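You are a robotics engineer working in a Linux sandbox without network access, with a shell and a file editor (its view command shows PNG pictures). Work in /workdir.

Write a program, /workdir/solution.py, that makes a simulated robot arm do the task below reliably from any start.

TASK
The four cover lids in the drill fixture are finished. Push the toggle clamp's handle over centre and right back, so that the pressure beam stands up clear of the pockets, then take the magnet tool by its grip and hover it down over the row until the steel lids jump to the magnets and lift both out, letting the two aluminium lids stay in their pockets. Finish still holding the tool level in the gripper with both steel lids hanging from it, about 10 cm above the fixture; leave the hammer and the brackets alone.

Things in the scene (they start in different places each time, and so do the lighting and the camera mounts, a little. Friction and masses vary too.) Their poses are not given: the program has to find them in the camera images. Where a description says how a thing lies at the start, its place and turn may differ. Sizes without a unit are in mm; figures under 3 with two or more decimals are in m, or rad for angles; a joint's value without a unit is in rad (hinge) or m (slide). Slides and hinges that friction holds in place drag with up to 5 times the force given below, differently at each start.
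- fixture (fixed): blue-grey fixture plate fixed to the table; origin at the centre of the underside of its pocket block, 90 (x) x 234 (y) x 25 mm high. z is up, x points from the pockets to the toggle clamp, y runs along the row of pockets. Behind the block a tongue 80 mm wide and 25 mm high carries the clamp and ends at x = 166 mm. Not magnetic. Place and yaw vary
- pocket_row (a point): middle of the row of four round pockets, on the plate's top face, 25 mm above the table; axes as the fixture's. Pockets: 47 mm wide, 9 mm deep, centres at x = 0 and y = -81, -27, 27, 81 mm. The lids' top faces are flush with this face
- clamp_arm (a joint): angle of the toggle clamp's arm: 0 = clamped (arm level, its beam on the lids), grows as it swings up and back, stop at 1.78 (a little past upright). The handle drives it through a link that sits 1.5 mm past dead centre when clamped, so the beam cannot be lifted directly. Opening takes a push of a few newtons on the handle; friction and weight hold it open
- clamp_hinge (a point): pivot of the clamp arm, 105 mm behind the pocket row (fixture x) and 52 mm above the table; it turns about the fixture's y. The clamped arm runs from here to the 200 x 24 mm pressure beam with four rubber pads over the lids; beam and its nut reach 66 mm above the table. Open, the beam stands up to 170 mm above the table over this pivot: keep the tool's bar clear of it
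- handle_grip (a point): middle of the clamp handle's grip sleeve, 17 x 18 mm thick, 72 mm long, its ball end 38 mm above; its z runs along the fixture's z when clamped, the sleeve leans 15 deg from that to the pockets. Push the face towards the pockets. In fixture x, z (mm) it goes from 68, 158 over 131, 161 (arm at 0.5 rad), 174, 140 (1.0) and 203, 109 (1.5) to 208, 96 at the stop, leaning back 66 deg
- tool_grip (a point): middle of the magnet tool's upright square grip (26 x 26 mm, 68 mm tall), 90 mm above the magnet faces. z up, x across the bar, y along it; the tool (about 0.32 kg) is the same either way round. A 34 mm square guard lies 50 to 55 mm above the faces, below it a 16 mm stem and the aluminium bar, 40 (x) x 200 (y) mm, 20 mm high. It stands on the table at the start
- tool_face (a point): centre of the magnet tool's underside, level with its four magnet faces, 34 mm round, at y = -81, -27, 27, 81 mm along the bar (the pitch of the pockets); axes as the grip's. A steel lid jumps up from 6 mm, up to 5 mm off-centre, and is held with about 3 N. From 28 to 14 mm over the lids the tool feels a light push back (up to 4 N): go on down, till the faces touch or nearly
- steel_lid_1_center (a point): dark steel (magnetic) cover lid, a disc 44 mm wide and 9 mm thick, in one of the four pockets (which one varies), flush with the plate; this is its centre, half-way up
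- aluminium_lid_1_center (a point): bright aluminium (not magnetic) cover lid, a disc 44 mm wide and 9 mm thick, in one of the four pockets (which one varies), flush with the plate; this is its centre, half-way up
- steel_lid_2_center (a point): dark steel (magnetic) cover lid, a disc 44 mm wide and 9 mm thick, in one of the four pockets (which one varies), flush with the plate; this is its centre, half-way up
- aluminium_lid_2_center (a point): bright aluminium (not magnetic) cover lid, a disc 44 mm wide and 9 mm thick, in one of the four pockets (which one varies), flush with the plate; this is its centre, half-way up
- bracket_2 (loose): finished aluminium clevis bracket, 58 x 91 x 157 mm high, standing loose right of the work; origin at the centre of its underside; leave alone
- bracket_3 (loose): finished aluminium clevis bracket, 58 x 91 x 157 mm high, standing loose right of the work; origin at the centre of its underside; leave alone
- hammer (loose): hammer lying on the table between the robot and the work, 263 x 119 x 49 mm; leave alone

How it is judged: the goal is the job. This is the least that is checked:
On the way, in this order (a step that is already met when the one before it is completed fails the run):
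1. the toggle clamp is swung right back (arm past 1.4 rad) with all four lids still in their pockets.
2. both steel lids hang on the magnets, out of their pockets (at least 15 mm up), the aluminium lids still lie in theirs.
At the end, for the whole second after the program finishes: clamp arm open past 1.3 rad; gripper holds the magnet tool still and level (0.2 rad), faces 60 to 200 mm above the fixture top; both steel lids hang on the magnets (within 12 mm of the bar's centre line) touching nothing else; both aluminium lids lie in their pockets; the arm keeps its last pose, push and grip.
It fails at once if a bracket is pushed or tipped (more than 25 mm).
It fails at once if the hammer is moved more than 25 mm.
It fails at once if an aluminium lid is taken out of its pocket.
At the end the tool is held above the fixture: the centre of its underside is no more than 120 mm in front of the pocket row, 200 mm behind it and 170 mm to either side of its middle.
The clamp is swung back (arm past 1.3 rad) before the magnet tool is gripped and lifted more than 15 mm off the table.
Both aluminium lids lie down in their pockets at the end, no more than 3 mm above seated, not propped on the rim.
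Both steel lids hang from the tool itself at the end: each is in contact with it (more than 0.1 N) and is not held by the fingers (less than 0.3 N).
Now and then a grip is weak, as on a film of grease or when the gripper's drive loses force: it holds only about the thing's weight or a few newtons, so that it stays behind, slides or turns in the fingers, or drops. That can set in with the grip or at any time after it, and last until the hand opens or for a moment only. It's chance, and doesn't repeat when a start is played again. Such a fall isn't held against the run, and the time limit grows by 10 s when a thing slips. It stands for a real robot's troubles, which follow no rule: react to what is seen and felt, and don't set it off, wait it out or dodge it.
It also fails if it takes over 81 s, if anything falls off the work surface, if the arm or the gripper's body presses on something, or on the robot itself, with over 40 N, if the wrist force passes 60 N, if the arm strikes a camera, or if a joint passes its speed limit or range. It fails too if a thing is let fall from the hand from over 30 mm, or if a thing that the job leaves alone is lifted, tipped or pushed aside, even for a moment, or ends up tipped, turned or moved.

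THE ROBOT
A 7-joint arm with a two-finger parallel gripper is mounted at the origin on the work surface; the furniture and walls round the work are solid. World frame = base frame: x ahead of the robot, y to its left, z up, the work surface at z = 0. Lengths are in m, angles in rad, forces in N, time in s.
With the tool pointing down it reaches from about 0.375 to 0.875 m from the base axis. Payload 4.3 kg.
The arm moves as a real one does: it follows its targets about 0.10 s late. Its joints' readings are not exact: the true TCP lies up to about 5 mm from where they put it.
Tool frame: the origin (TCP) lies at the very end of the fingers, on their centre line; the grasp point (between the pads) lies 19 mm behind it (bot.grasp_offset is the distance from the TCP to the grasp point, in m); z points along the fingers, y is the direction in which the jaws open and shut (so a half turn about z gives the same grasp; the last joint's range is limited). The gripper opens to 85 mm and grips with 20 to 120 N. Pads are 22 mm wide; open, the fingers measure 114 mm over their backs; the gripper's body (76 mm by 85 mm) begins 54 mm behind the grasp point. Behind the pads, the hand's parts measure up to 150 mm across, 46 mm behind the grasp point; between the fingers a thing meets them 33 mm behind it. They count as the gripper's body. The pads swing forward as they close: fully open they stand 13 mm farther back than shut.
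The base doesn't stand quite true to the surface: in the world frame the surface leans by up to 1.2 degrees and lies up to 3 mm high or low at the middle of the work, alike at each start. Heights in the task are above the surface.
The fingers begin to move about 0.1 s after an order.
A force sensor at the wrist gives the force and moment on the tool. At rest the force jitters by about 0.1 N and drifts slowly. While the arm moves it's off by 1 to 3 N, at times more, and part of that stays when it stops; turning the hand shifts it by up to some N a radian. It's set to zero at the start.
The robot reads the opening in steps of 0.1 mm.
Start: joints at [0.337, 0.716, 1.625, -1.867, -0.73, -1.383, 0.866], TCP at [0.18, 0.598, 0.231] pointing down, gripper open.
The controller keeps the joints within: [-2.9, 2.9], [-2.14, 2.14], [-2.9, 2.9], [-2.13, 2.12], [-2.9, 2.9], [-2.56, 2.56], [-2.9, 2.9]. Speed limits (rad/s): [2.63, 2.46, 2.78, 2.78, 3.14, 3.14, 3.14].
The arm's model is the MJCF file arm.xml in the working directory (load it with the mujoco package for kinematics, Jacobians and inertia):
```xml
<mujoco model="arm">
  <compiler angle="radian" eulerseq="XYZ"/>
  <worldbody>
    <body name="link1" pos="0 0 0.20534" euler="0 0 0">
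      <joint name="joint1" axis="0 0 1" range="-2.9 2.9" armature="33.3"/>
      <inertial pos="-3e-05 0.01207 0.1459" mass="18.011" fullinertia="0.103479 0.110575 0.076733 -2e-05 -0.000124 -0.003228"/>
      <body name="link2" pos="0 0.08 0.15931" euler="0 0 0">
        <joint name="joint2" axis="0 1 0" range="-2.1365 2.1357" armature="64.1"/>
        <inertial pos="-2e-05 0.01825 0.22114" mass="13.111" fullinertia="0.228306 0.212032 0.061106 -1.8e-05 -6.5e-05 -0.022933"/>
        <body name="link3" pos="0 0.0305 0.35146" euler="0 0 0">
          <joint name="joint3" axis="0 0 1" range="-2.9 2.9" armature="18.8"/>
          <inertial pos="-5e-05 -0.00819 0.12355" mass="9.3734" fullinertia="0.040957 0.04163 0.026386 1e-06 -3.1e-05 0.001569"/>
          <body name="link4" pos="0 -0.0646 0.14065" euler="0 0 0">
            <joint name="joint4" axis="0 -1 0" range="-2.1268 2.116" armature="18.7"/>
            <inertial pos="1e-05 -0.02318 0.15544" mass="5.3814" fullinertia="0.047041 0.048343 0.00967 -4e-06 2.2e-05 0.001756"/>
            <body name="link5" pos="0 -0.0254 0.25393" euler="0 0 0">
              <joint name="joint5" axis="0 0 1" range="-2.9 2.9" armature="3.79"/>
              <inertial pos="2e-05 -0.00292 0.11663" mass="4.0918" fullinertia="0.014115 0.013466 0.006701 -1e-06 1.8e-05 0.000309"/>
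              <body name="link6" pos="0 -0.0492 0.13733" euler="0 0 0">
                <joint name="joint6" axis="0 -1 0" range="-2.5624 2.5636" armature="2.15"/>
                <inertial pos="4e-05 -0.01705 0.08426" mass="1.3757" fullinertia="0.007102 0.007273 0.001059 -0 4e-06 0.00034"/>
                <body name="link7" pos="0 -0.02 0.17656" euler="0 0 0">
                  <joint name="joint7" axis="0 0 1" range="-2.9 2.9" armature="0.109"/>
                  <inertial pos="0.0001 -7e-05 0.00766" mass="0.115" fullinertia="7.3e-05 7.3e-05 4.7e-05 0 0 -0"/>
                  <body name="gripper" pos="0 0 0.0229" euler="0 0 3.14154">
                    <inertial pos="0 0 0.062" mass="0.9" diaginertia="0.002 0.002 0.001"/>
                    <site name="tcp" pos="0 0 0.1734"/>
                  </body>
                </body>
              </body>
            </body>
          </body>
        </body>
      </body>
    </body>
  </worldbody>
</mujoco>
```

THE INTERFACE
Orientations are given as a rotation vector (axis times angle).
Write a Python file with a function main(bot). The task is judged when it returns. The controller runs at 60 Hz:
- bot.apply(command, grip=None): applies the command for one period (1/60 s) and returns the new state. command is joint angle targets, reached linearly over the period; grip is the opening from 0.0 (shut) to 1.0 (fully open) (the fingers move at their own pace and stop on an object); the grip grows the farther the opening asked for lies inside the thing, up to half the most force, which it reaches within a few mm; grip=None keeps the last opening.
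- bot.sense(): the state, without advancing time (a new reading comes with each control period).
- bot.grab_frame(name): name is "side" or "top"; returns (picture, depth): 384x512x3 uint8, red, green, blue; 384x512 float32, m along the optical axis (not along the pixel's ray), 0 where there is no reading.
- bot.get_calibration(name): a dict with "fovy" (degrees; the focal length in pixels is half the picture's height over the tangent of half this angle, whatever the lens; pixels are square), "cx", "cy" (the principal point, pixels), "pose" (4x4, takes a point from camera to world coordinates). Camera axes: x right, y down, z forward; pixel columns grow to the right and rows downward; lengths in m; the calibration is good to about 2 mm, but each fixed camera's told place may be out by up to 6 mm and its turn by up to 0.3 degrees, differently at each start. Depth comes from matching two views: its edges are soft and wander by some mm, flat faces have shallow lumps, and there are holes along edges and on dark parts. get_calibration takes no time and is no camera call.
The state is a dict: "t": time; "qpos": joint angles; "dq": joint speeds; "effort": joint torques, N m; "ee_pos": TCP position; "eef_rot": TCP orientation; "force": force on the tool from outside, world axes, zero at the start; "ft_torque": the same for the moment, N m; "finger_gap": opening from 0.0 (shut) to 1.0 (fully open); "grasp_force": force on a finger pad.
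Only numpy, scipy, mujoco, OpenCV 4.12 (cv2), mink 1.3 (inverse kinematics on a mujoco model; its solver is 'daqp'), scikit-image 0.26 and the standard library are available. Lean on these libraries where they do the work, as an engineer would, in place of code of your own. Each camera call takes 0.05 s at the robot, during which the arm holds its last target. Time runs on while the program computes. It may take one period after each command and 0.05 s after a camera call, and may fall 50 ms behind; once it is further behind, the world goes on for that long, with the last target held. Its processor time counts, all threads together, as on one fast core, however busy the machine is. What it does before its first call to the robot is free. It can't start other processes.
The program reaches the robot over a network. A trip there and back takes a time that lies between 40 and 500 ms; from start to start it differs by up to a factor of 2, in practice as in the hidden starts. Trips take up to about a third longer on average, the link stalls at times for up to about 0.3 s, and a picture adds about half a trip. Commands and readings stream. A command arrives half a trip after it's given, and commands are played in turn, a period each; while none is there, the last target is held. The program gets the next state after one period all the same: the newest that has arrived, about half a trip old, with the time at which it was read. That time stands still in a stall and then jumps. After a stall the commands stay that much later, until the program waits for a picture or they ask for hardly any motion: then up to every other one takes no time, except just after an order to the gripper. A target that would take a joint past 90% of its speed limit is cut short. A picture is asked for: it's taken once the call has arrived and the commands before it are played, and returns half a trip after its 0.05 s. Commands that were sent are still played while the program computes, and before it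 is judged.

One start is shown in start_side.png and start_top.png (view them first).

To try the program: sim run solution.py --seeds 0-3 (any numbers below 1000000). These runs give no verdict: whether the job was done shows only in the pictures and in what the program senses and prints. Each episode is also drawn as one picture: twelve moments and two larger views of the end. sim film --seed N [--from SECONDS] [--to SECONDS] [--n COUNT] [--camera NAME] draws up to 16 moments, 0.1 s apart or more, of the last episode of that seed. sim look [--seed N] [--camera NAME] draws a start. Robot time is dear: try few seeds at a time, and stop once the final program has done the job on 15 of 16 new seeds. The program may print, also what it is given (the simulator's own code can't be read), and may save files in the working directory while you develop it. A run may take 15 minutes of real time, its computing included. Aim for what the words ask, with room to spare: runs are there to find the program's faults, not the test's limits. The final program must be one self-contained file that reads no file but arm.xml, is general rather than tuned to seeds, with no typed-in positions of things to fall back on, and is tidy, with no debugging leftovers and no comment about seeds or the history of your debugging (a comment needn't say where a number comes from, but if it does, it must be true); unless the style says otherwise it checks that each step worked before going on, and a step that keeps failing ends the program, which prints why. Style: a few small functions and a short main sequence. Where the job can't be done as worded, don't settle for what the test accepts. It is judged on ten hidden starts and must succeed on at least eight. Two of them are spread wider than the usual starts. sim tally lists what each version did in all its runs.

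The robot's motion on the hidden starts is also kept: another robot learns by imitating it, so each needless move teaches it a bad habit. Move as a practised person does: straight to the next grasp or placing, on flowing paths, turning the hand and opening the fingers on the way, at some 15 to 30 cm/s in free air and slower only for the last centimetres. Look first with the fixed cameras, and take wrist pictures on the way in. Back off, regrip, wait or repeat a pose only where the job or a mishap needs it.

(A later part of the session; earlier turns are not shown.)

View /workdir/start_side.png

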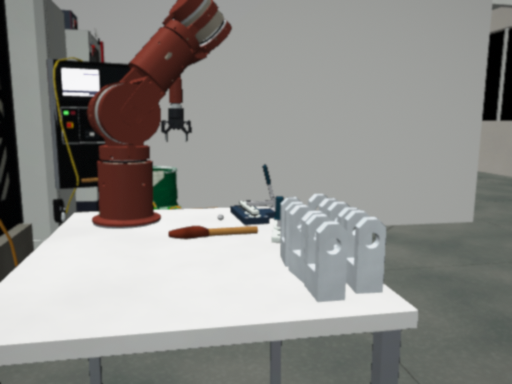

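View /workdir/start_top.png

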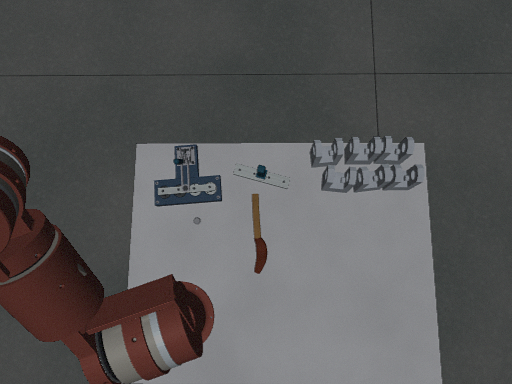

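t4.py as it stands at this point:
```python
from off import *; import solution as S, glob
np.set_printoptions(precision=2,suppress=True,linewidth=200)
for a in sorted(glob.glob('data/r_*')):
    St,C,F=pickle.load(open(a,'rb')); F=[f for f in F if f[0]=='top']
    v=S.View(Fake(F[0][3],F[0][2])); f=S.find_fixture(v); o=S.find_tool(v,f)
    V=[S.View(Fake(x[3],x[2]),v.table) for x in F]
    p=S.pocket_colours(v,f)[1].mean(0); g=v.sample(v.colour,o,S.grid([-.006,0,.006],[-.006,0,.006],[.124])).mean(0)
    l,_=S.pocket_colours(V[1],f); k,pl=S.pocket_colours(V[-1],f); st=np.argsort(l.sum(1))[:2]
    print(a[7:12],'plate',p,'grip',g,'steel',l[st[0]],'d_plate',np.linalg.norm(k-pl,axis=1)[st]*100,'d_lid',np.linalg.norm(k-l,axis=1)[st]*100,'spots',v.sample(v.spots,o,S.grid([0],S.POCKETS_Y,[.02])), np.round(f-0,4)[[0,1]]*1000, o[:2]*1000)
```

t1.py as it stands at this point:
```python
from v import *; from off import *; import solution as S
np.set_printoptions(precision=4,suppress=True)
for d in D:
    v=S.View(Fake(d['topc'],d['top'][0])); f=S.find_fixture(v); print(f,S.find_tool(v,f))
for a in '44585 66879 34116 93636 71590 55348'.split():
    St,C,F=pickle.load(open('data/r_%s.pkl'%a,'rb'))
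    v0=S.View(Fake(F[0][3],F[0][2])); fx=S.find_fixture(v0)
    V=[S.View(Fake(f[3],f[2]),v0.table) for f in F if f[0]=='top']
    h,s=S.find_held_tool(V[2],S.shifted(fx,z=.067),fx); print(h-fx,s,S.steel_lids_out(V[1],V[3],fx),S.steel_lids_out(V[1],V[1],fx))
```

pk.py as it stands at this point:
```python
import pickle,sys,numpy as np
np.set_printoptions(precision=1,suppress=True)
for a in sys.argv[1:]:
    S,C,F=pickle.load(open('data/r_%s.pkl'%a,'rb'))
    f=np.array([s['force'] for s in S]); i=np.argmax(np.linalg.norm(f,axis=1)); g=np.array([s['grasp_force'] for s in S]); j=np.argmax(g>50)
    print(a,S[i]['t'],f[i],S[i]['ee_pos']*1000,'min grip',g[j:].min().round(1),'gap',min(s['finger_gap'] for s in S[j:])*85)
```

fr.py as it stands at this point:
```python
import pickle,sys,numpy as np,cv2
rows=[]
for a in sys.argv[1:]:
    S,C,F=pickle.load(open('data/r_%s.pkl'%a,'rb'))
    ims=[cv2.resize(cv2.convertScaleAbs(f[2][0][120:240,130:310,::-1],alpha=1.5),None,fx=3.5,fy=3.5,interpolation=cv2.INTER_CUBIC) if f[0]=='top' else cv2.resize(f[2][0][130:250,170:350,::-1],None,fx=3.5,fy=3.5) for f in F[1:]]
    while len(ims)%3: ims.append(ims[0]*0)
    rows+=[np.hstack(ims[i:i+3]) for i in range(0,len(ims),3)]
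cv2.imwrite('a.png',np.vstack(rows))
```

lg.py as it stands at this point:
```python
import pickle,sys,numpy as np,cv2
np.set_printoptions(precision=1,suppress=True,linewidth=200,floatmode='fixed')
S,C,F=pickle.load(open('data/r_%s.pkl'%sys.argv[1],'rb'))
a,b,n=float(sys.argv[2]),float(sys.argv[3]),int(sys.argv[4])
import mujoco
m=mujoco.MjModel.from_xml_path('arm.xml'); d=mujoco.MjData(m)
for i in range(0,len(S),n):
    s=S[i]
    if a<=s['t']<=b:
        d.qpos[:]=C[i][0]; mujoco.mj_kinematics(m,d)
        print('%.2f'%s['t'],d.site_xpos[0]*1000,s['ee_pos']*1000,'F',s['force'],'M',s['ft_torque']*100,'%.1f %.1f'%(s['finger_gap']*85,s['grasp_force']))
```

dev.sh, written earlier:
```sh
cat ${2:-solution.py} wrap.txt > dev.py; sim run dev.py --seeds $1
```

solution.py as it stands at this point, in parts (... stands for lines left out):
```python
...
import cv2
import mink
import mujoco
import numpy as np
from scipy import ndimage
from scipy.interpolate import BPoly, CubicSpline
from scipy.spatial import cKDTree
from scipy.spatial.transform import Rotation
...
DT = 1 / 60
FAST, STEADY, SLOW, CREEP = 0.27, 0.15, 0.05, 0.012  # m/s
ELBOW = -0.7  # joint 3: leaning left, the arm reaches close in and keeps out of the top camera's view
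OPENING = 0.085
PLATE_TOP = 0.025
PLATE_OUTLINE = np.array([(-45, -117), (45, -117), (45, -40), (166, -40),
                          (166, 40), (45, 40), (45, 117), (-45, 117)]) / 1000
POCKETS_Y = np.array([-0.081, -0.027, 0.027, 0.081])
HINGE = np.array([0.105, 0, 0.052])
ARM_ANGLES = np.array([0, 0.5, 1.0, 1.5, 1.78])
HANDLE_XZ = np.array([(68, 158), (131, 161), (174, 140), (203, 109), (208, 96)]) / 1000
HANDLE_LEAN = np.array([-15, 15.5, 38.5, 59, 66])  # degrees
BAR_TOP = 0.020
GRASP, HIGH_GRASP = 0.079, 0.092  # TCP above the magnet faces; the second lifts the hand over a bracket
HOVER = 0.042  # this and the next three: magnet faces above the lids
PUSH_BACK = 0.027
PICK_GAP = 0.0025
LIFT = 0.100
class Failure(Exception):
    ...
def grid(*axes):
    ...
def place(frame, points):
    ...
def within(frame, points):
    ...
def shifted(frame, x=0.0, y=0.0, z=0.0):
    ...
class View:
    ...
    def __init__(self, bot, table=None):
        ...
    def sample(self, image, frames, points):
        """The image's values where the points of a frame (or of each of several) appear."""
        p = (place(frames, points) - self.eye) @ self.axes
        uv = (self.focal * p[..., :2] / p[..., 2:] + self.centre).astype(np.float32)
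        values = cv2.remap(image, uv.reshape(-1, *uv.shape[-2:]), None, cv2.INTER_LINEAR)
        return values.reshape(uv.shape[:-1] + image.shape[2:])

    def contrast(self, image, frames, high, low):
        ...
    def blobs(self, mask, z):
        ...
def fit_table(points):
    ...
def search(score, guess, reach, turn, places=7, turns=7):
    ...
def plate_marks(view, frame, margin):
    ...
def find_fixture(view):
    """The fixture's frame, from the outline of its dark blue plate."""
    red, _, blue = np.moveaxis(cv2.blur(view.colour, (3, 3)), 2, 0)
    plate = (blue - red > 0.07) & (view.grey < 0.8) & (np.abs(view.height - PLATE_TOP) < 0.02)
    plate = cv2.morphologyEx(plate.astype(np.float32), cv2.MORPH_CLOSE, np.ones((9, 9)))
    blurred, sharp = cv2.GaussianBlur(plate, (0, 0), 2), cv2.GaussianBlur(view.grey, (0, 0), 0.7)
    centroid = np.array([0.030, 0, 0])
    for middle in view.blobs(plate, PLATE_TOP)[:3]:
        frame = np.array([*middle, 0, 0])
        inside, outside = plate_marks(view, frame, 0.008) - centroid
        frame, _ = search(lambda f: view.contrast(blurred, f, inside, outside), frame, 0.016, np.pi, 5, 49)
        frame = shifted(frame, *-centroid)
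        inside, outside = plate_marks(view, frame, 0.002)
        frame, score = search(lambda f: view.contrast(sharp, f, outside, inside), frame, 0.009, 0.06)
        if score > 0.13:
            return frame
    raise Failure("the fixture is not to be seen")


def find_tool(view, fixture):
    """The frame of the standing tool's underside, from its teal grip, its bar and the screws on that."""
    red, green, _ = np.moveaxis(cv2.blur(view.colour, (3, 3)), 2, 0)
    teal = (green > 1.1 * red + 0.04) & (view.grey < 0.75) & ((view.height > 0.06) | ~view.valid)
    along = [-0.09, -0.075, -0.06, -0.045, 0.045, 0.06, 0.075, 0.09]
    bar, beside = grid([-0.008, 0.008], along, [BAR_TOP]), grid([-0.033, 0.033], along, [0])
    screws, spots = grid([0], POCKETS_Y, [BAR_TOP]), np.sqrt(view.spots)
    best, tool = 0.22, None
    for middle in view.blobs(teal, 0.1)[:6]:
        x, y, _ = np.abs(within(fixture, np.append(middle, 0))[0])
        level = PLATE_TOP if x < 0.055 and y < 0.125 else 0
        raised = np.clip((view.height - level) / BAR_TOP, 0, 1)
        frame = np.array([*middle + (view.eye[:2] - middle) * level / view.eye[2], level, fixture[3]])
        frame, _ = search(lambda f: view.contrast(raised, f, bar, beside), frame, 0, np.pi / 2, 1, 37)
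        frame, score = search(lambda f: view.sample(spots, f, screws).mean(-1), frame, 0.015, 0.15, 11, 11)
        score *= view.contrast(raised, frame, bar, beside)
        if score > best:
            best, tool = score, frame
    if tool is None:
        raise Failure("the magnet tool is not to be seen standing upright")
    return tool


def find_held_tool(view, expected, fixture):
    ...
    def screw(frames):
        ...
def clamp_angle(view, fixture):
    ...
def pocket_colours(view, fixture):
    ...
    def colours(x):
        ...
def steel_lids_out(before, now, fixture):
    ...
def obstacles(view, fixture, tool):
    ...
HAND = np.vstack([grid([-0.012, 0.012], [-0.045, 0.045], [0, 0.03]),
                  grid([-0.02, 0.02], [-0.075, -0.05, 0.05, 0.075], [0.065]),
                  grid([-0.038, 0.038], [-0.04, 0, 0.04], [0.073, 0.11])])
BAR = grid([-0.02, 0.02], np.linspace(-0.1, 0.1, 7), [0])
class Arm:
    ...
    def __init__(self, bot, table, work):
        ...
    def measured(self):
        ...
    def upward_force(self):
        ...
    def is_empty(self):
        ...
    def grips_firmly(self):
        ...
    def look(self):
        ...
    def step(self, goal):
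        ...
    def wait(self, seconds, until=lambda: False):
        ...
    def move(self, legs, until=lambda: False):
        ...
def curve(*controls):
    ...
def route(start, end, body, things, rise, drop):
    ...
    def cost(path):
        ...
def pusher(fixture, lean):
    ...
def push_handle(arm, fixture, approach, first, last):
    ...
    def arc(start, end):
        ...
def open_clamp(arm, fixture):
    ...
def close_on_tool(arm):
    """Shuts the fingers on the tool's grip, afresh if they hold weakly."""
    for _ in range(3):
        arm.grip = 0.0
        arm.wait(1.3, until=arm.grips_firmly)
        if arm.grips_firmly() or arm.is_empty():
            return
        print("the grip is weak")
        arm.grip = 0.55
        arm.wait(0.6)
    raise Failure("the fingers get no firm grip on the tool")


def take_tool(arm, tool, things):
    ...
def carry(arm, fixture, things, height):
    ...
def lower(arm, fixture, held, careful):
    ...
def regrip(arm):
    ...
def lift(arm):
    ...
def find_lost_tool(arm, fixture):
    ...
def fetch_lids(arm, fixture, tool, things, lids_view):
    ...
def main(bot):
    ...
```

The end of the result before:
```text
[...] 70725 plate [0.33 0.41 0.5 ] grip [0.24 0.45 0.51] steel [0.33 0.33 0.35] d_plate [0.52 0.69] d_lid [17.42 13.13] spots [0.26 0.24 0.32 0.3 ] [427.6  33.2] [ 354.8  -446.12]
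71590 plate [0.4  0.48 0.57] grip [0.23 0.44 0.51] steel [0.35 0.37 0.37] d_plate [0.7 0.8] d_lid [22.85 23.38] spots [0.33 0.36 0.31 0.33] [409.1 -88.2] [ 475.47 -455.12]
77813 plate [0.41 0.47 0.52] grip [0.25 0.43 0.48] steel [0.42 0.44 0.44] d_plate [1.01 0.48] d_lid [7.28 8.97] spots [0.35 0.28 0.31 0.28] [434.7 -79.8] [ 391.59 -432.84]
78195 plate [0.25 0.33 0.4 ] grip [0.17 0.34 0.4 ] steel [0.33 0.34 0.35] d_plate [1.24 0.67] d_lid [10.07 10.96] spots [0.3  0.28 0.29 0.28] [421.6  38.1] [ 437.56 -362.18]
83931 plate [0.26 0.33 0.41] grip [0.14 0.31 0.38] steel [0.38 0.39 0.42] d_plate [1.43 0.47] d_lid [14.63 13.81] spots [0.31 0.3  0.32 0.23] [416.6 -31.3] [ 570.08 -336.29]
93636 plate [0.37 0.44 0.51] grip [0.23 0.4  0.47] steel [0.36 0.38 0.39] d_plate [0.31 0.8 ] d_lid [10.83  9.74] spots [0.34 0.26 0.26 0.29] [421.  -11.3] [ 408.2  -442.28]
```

```bash
cd /workdir; python - <<'E'
s=open('solution.py').read()
s=s.replace("None, cv2.INTER_LINEAR)","None, cv2.INTER_CUBIC)")
s=s.replace("(blue - red > 0.07) & (view.grey < 0.8) & (np.abs(view.height - PLATE_TOP) < 0.02)","(blue - red > 0.03) & (view.grey < 0.8) & (np.abs(view.height - PLATE_TOP) < 0.016)")
s=s.replace("(green > 1.1 * red + 0.04) & (view.grey < 0.75)","(green - red > 0.045) & (view.grey < 0.75)").replace("view.blobs(teal, 0.1)[:6]","view.blobs(teal, 0.1)[:8]")
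s=s.replace('''        arm.grip = 0.0
        arm.wait(1.3, until=arm.grips_firmly)
''','''        # The last millimetres go gently: snapping shut, the pads would drive the tool into its support.
        for opening in np.interp(np.arange(0, 0.55, DT), [0, 0.2, 0.55], [arm.grip * OPENING, 0.033, 0.021]):
            arm.grip = opening / OPENING
            arm.step(arm.goal)
        arm.grip = 0.0
        arm.wait(1.0, until=arm.grips_firmly)
''')
open('solution.py','w').write(s)
E
python t4.py | awk '{print $1,$(NF-5),$(NF-4),$(NF-3),$(NF-2),$(NF-1),$NF}'; python t1.py | tail -6
cat > inj.py <<'E'
import sys
# usage: inj.py "condition on (z, y, phase)" duration opening fake_force
cond,dur,op,fake=sys.argv[1:5]
open('inj_sol.py','w').write(open('solution.py').read())
w=open('wrap.txt').read().replace("def _inject(s,g): return g",f'''_I=dict(on=None,done=False)
def _inject(s,g):
    if not s.S or _I['done']: return g
    x,y,z=s.S[-1]['ee_pos']; n=len(s.F)
    if _I['on'] is None and g==0 and ({cond}): _I['on']=len(s.S); print('INJECT',s.S[-1]['t'])
    if _I['on'] is None: return g
    if g>0.4 or len(s.S)-_I['on']>{dur}*60: _I['done']=True; return g
    if s.S[-1]['finger_gap']>0.25 and s.S[-1]['force'][2]>-99: pass
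    return {op}
''')
if fake=='1': w=w.replace("s.S.append(r);","r=dict(r,grasp_force=59.) if _I['on'] and not _I['done'] else r; s.S.append(r);")
open('dev.py','w').write(open('solution.py').read()+w)
E
f(){ grep -v 'drawn\|printed\|find_fixture\|clamp_angle' | sed 's/(forces smoothed.*limit)//'; }
sh dev.sh 17-18 | f; python pk.py 00762 66023
python inj.py "n==2" 1.3 0.305 1; sim run dev.py --seeds 30 | f
python inj.py "n==2 and z>0.135" 0.07 0.32 1; sim run dev.py --seeds 31 | f
python inj.py "n==2 and y>-0.3 and z>0.13" 0.4 0.32 1; sim run dev.py --seeds 32 | f
python inj.py "n==3 and len(s.S)-s.F[-1][1]>100 and z>0.125" 0.4 0.32 1; sim run dev.py --seeds 33 | f
```

```text
00762 ] [416.6 -48.4] [ 478.5 -319.14]
06908 0.28] [423.1 -37.9] [ 548.63 -403.14]
34116 [427.4 -9.7] [ 525.54 -304.9 ]
39062 [429.5 -60.9] [ 440.44 -344.9 ]
44585 0.34] [435. 51.8] [ 504. -357.92]
44885 0.28] [437.5 2.2] [ 532.38 -401.38]
45729 0.32] [432. -7.6] [ 502.25 -382.26]
48522 [426.4 -89.1] [ 405.67 -405.6 ]
52913 ] [430.5 -63.9] [ 473.04 -322.91]
55348 0.33] [424.6 -95.5] [ 492.26 -365.55]
66023 0.33] [431.6 -33.5] [ 429.52 -463.44]
66879 0.28] [415.6 53.7] [ 514.6 -316.5]
70725 0.31] [427.5 33.2] [ 355.56 -446.13]
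71590 [409. -88.3] [ 474.91 -455.3 ]
77813 0.34] [434.8 -79.6] [ 391.96 -431.53]
78195 ] [421.4 38.2] [ 437.37 -361.61]
83931 0.26] [416.9 -31.1] [ 568.96 -335.36]
93636 0.32] [421.4 -11.2] [ 407.96 -441.88]
[0.0029 0.     0.067  0.    ] 0.0 True False
[0.0011 0.0092 0.067  0.0263] 0.0 True False
[0.0002 0.0015 0.067  0.0179] 0.0 True False
[ 0.0015 -0.0027  0.067   0.0167] 0.0 True False
[0.0055 0.0038 0.067  0.    ] 0.0 True False
[0.0015 0.0017 0.067  0.014 ] 0.0 True False
seed 17: ran (16.74 s, 0.07 s of it while the program computed)
  peaks : {'wrist_N': 28.67, 'joint_speed': 0.48}
    log 00762
       find_tool [ 0.4785 -0.3191  0.      0.2401]
       find_held_tool [0.2, 3.3, 67.2, 'dyaw', 0.0, 'yaw', 0.0, 'slid', 0.0]
       lower (0.0811, 13.1917)
       find_held_tool [-1.9, -1.7, 124.8, 'dyaw', 0.03, 'yaw', 0.03, 'slid', 0.0]
    done: the tool is held over the fixture and both steel lids are out of their pockets
seed 18: ran (17.8 s, 0.08 s of it while the program computed)
  peaks : {'wrist_N': 11.62, 'joint_speed': 0.45}
    log 66023
       find_tool [ 0.4295 -0.4634  0.     -0.4385]
       find_held_tool [3.0, 6.2, 68.4, 'dyaw', 0.01, 'yaw', 0.012, 'slid', 0.0]
       lower (0.0785, 14.3333)
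       find_held_tool [2.0, -0.7, 124.7, 'dyaw', 0.013, 'yaw', 0.003, 'slid', 0.0]
    done: the tool is held over the fixture and both steel lids are out of their pockets
2 run
00762 9.4583 [-1.2  3.5 30.2] [ 480.1 -320.3   76.1] min grip 57.3 gap 25.09789227166276
66023 9.8833 [ 1.9  1.6 16. ] [ 430.8 -464.6   72.9] min grip 58.2 gap 25.225292740046836
seed 30: ran (23.07 s, 0.12 s of it while the program computed)
  peaks : {'wrist_N': 14.91, 'joint_speed': 0.37}
    log 61773
       find_tool [ 0.4042 -0.379   0.     -0.4449]
    INJECT 9.3
    the tool has left the fingers
       find_tool [ 0.4035 -0.3803  0.     -0.4376]
       find_held_tool [0.6, -4.6, 67.5, 'dyaw', 0.0, 'yaw', 0.002, 'slid', 0.0]
       lower (0.0809, 19.5833)
       find_held_tool [-1.3, 0.5, 124.7, 'dyaw', 0.028, 'yaw', 0.028, 'slid', 0.0]
    done: the tool is held over the fixture and both steel lids are out of their pockets
1 run
seed 31: stopped at 15.22 s: the arm or the gripper's body pressed on something with over 40 N (gripper body on magnet_tool_c8) (15.22 s, 0.08 s of it while the program computed)
  peaks : {'wrist_N': 26.04, 'joint_speed': 0.5}
    log 26395
       find_tool [ 0.4519 -0.4378  0.      0.4279]
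    INJECT 10.875
    the tool has left the fingers
       find_tool [ 0.4433 -0.2797  0.      0.1983]
1 run
seed 32: stopped at 14.07 s: the force at the wrist passed 60 N (14.07 s, 0.07 s of it while the program computed)
  peaks : {'wrist_N': 78.26, 'joint_speed': 0.39}
    log 26722
       find_tool [ 0.4326 -0.2855  0.      0.3917]
    INJECT 10.3167
    the tool has left the fingers
       find_tool [ 0.4294 -0.0963  0.      0.2887]
1 run
seed 33: ran (21.47 s, 0.08 s of it while the program computed)
  peaks : {'wrist_N': 34.72, 'joint_speed': 0.45}
    log 38976
       find_tool [ 0.4333 -0.4344  0.     -0.1743]
       find_held_tool [0.8, 0.3, 68.2, 'dyaw', 0.028, 'yaw', 0.032, 'slid', 0.0]
       lower (0.0806, 13.7)
    INJECT 14.5167
    the tool has left the fingers
       find_tool [ 0.4223 -0.0609  0.025  -0.0651]
       find_held_tool [5.2, -0.8, 123.9, 'dyaw', 0.0, 'yaw', -0.002, 'slid', 0.0]
    done: the tool is held over the fixture and both steel lids are out of their pockets
1 run
```

```bash
cd /workdir; python fr.py 26395 26722; python lg.py 26395 10.4 16 6; echo; python lg.py 26722 10.1 15 6; python pk.py 38976; ls pics | tail -4
```

View /workdir/a.png

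```text
10.47 [ 452.2 -421.9  135.3] [ 454.0 -438.9   77.5] F [ 0.7 -0.4 -4.6] M [ -6.0 -12.2   1.4] 25.2 57.9
10.59 [ 450.3 -399.0  141.5] [ 450.1 -437.1   89.4] F [-0.9  0.2 -5.0] M [3.2 6.3 0.8] 25.4 52.2
10.68 [ 448.2 -372.4  143.8] [ 449.6 -437.1  103.1] F [-0.8 -0.3 -5.4] M [-0.2  6.0  0.8] 25.4 52.1
10.78 [ 446.3 -345.5  144.9] [ 453.2 -437.1  122.6] F [ 0.3 -0.6 -2.5] M [-14.9  -6.4   2.7] 25.4 52.1
10.89 [ 444.6 -318.6  145.5] [ 457.5 -429.0  139.0] F [ 0.8 -2.7 -3.7] M [-33.7 -16.0   3.1] 25.4 59.0
10.99 [ 443.0 -291.6  145.9] [ 456.0 -406.2  146.8] F [-1.6 -2.3 -3.2] M [-8.0 -4.3  1.4] 25.4 52.1
11.09 [ 441.4 -264.7  146.1] [ 452.5 -377.5  148.8] F [-0.3 -0.1 -4.1] M [-5.3 -0.6  1.3] 25.4 52.1
11.18 [ 439.9 -237.7  146.2] [ 449.9 -352.7  149.1] F [-0.3 -0.6 -3.8] M [4.2 1.3 0.1] 25.4 52.1
11.29 [ 438.5 -210.8  146.3] [ 448.3 -320.5  149.7] F [ 0.3 -0.8 -2.8] M [-2.8 -0.2  1.8] 25.4 52.1
11.38 [ 437.2 -183.8  146.3] [ 447.3 -296.1  150.0] F [-0.2 -1.5  0.7] M [ 0.5 -1.6  1.7] 26.6 0.0
11.47 [ 436.1 -161.4  146.3] [ 446.0 -273.6  150.1] F [ 1.0 -1.2  0.0] M [-1.6 -1.2  1.1] 15.2 0.0
11.57 [ 436.1 -161.4  146.3] [ 444.2 -244.2  150.1] F [ 0.5 -0.3 -0.1] M [-2.5 -0.6  1.1] 0.5 0.0
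11.68 [ 436.1 -161.4  146.3] [ 442.6 -214.8  150.1] F [ 0.9 -1.0  0.2] M [-2.0 -1.0  0.1] 0.0 0.0
11.78 [ 436.2 -161.5  148.2] [ 441.2 -187.7  150.0] F [ 0.7 -0.9  0.4] M [-2.8 -1.7  1.0] 0.0 0.0
11.89 [ 436.3 -161.6  158.0] [ 439.5 -160.9  150.0] F [-0.3  1.3  0.2] M [14.5  0.3  1.8] 0.0 0.0
11.99 [ 436.6 -161.9  178.5] [ 439.0 -154.4  150.1] F [ 0.2 -0.2  0.2] M [ 2.2 -3.0  2.1] 0.0 0.0
12.01 [ 438.6 -162.1  203.1] [ 438.9 -154.7  150.0] F [ 0.4 -0.3  0.2] M [ 1.4 -3.7  1.8] 0.0 0.0
12.18 [ 448.0 -161.8  220.8] [ 435.7 -162.3  150.4] F [-0.3 -0.3 -1.1] M [-5.9 -1.6  2.9] 0.0 0.0
12.28 [ 467.1 -160.7  227.7] [ 432.0 -164.8  161.9] F [ 0.4  0.2 -2.9] M [-0.4 -1.4 -0.3] 0.0 0.0
12.38 [ 486.2 -159.6  228.4] [ 431.8 -166.4  183.3] F [-0.8 -0.8 -1.5] M [-2.3 -0.4  2.3] 0.0 0.0
12.47 [ 495.6 -159.0  228.2] [ 437.0 -166.9  208.0] F [-1.6 -0.6 -0.7] M [-2.8  4.5  1.7] 0.0 0.0
12.57 [ 497.3 -158.9  228.2] [ 450.9 -165.7  227.5] F [-0.6  0.4 -0.1] M [-2.4  4.7  1.2] 4.7 0.0
13.07 [ 497.3 -158.9  228.2] [ 497.6 -161.0  228.4] F [-0.1 -0.9  0.2] M [-0.5 -1.3  1.8] 63.7 0.0
13.18 [ 495.8 -159.1  228.4] [ 497.4 -160.4  229.4] F [-0.4 -0.4  0.2] M [-0.3 -1.1  0.3] 63.7 0.0
13.28 [ 489.0 -163.6  228.5] [ 497.5 -160.2  229.5] F [-0.0 -0.6  0.1] M [-0.4 -3.7  0.5] 63.7 0.0
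13.38 [ 477.8 -177.4  226.9] [ 497.1 -160.1  229.4] F [ 0.1 -0.7 -0.0] M [-2.8 -2.1  0.7] 63.7 0.0
13.46 [ 467.1 -199.4  221.8] [ 494.5 -159.6  228.9] F [ 0.9 -1.2 -0.7] M [-3.4 -6.6  0.3] 63.7 0.0
13.57 [ 459.5 -223.2  212.8] [ 485.4 -162.3  227.8] F [0.4 0.9 0.0] M [ 7.2 -6.8  0.2] 63.7 0.0
13.68 [ 453.7 -245.4  199.4] [ 475.5 -173.6  226.5] F [-0.8 -1.0 -0.4] M [-8.4  4.9  0.1] 63.7 0.0
13.79 [ 449.5 -263.5  181.2] [ 471.3 -184.2  226.0] F [1.9 0.5 0.4] M [ 8.8 -7.2  3.4] 63.7 0.0
13.89 [ 446.9 -275.3  159.2] [ 465.3 -206.1  222.4] F [ 0.4 -0.3 -0.2] M [-0.3 -2.2  0.9] 63.7 0.0
13.97 [ 445.6 -280.3  137.8] [ 458.8 -226.9  214.1] F [-0.6  0.3  1.0] M [-3.1  0.2  3.7] 63.7 0.0
14.08 [ 445.1 -281.2  120.1] [ 451.1 -251.3  196.8] F [-0.5 -0.6  0.3] M [-3.4 -0.5  0.3] 63.7 0.0
14.18 [ 444.8 -281.1  104.8] [ 447.4 -268.7  176.3] F [-0.9 -1.4  0.3] M [-7.1  0.6  2.4] 63.7 0.0
14.28 [ 444.6 -280.9   90.7] [ 446.2 -278.8  153.6] F [-0.4 -1.9 -0.5] M [-7.4 -1.6  1.4] 63.7 0.0
14.38 [ 444.5 -280.8   80.8] [ 444.7 -281.4  133.6] F [-0.3 -0.6 -0.1] M [-4.4 -0.5  0.3] 63.7 0.0
14.47 [ 444.4 -280.7   76.8] [ 443.7 -280.6  115.9] F [-0.9 -0.4 -0.4] M [-2.2 -1.9  0.6] 63.7 0.0
14.59 [ 444.4 -280.7   76.3] [ 445.0 -279.6   99.1] F [-0.7 -0.8  0.3] M [-1.3 -2.1  1.7] 63.7 0.0
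14.65 [ 444.4 -280.7   76.3] [ 445.6 -279.5   91.3] F [ 0.4 -0.1 -0.7] M [-2.2 -2.9  1.8] 63.7 0.0
14.78 [ 444.4 -280.7   76.3] [ 444.4 -279.6   78.1] F [ 0.7 -2.8  0.9] M [-40.6  -8.6   3.7] 63.7 0.0
14.88 [ 444.4 -280.7   76.3] [ 443.6 -280.3   75.3] F [ 0.3 -1.8 -0.0] M [-11.9  -4.6   3.3] 63.7 0.0
14.99 [ 444.4 -280.7   76.3] [ 443.7 -280.5   75.5] F [ 0.2 -2.2 -0.0] M [-15.8  -4.7   4.0] 56.8 0.0
15.07 [ 444.4 -280.7   76.3] [ 444.0 -280.6   75.9] F [ 0.5 -2.2  0.2] M [-18.9  -5.1   3.9] 44.5 0.0

10.10 [ 435.6 -186.6  144.1] [ 430.8 -286.6  116.4] F [-0.9 -0.5 -2.7] M [-9.3 -0.6  0.7] 25.2 59.0
10.10 [ 435.8 -159.7  145.3] [ 430.8 -286.6  116.4] F [-0.9 -0.5 -2.7] M [-9.3 -0.6  0.7] 25.2 59.0
10.39 [ 435.9 -132.7  146.1] [ 439.2 -237.7  146.0] F [-0.4  1.4 -3.4] M [13.4 -4.2 -0.3] 25.2 59.0
10.48 [ 436.0 -105.7  146.6] [ 437.6 -215.7  146.9] F [-0.2 -0.9 -2.8] M [-1.4  3.0  0.4] 25.2 59.0
10.59 [436.1 -78.7 147.0] [ 437.9 -190.4  147.6] F [ 0.5 -0.9 -4.4] M [-7.6 -3.9  1.4] 25.2 59.0
10.69 [436.3 -51.7 147.1] [ 438.0 -163.3  148.5] F [ 0.9 -0.5 -3.5] M [-1.8 -2.7  0.5] 25.2 59.0
10.79 [436.4 -24.7 147.0] [ 437.9 -135.3  149.4] F [ 0.2 -0.0  0.4] M [-0.1 -2.5 -2.4] 27.1 0.0
10.90 [436.6   0.9 146.8] [ 438.2 -105.6  150.2] F [-0.1 -0.5 -0.0] M [-1.6 -1.6  0.1] 27.1 0.0
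10.99 [436.8  20.4 146.4] [438.4 -80.7 150.6] F [-1.1  0.5  0.4] M [-1.7 -2.3  0.6] 27.1 0.0
11.10 [436.9  29.9 146.2] [438.4 -51.3 150.7] F [0.7 1.0 0.4] M [-1.9 -1.4 -0.3] 27.1 0.0
11.19 [436.9  32.1 146.1] [438.3 -26.7 150.6] F [ 0.3 -0.1 -0.3] M [-1.7 -1.8  0.3] 23.7 0.0
11.30 [436.9  32.2 146.1] [438.3   1.0 150.4] F [-0.4  0.0  0.2] M [ 2.8 -0.3 -2.3] 7.8 0.0
11.39 [436.9  32.2 146.1] [437.9  20.0 150.4] F [-0.8  1.6 -0.7] M [ 5.6 -2.2  0.8] 0.0 0.0
11.48 [436.9  32.2 146.2] [437.2  30.9 150.4] F [-0.1  0.9  0.2] M [ 5.2 -1.0 -1.4] 0.0 0.0
11.60 [436.9  32.1 148.9] [437.6  34.1 150.1] F [-0.2 -0.3  0.3] M [-2.4  0.7  1.9] 0.0 0.0
11.68 [437.1  31.9 160.6] [438.1  34.0 149.3] F [-0.0  0.2  0.1] M [ 0.5 -2.8 -0.5] 0.0 0.0
11.78 [437.6  31.6 182.4] [438.0  33.1 148.0] F [-0.4 -0.0 -0.1] M [-0.3 -1.7 -0.4] 0.0 0.0
11.89 [440.2  31.1 206.8] [437.7  32.4 147.3] F [-0.7 -0.3  0.1] M [-0.9 -2.6 -0.7] 0.0 0.0
11.99 [451.0  30.4 223.2] [436.3  30.6 150.6] F [-1.0  0.2 -2.3] M [ 0.9 -6.9 -1.0] 0.0 0.0
12.09 [470.8  29.5 228.8] [431.3  27.1 165.5] F [-1.8 -0.5 -1.0] M [-2.2  1.1 -0.3] 0.0 0.0
12.19 [489.1  28.7 229.1] [432.8  26.7 190.9] F [-0.8  0.6  0.8] M [-1.0  0.2  1.4] 0.0 0.0
12.27 [497.2  28.4 228.9] [438.5  27.9 210.7] F [-1.3 -1.1  1.2] M [-5.2  4.2 -0.0] 0.0 0.0
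12.39 [498.4  28.4 228.9] [458.5  31.1 231.1] F [-0.8  0.4  2.8] M [0.6 4.0 0.6] 10.8 0.0
12.87 [498.4  28.4 228.9] [499.1  26.5 229.2] F [-0.2  0.3 -0.0] M [-1.0 -2.0 -0.2] 63.7 0.0
12.96 [499.3  28.0 229.1] [499.3  27.2 230.4] F [-0.3  0.4  0.2] M [-1.4 -0.8  0.2] 63.7 0.0
13.06 [499.7  22.7 229.0] [499.2  27.9 230.6] F [-0.3  0.1  0.4] M [ 0.1 -1.8 -0.2] 63.7 0.0
13.17 [495.4   8.0 227.3] [498.8  28.4 230.6] F [-0.2  0.0  0.1] M [-1.6 -3.0 -1.2] 63.7 0.0
13.27 [485.3 -13.6 222.7] [498.4  27.8 230.3] F [-0.3  0.7 -0.6] M [ 5.4 -0.8  1.0] 63.7 0.0
13.37 [472.6 -35.9 215.0] [497.0  20.2 229.5] F [ 0.6  1.5 -0.0] M [ 6.5 -4.5  0.4] 63.7 0.0
13.46 [459.9 -56.7 204.0] [491.0   3.8 225.7] F [0.8 0.5 0.5] M [ 2.8 -7.4  0.3] 63.7 0.0
13.57 [448.3 -74.9 188.8] [477.6 -22.2 218.2] F [-0.3 -0.7  0.4] M [-1.2 -2.5  0.7] 63.7 0.0
13.66 [439.2 -88.5 169.1] [463.8 -43.8 209.9] F [ 0.5 -0.4  1.5] M [-6.1  0.0 -0.3] 63.7 0.0
13.76 [433.9 -95.8 147.4] [451.9 -63.3 198.1] F [-0.7 -0.4  0.4] M [-2.6 -0.0  0.8] 63.7 0.0
13.87 [431.9 -98.0 128.1] [442.1 -80.0 180.5] F [-1.0 -0.9  0.8] M [-5.5  0.1  0.2] 63.7 0.0
13.97 [431.4 -98.1 112.1] [435.1 -90.0 159.1] F [-0.3  0.3  0.6] M [-4.8 -0.4  0.3] 63.7 0.0
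38976 18.55 [-1.8  1.8 36.6] [423.1 -61.5 104.8] min grip 0.0 gap 0.0
film_31_30.png
film_32_31.png
film_33_32.png
film_34_33.png
```

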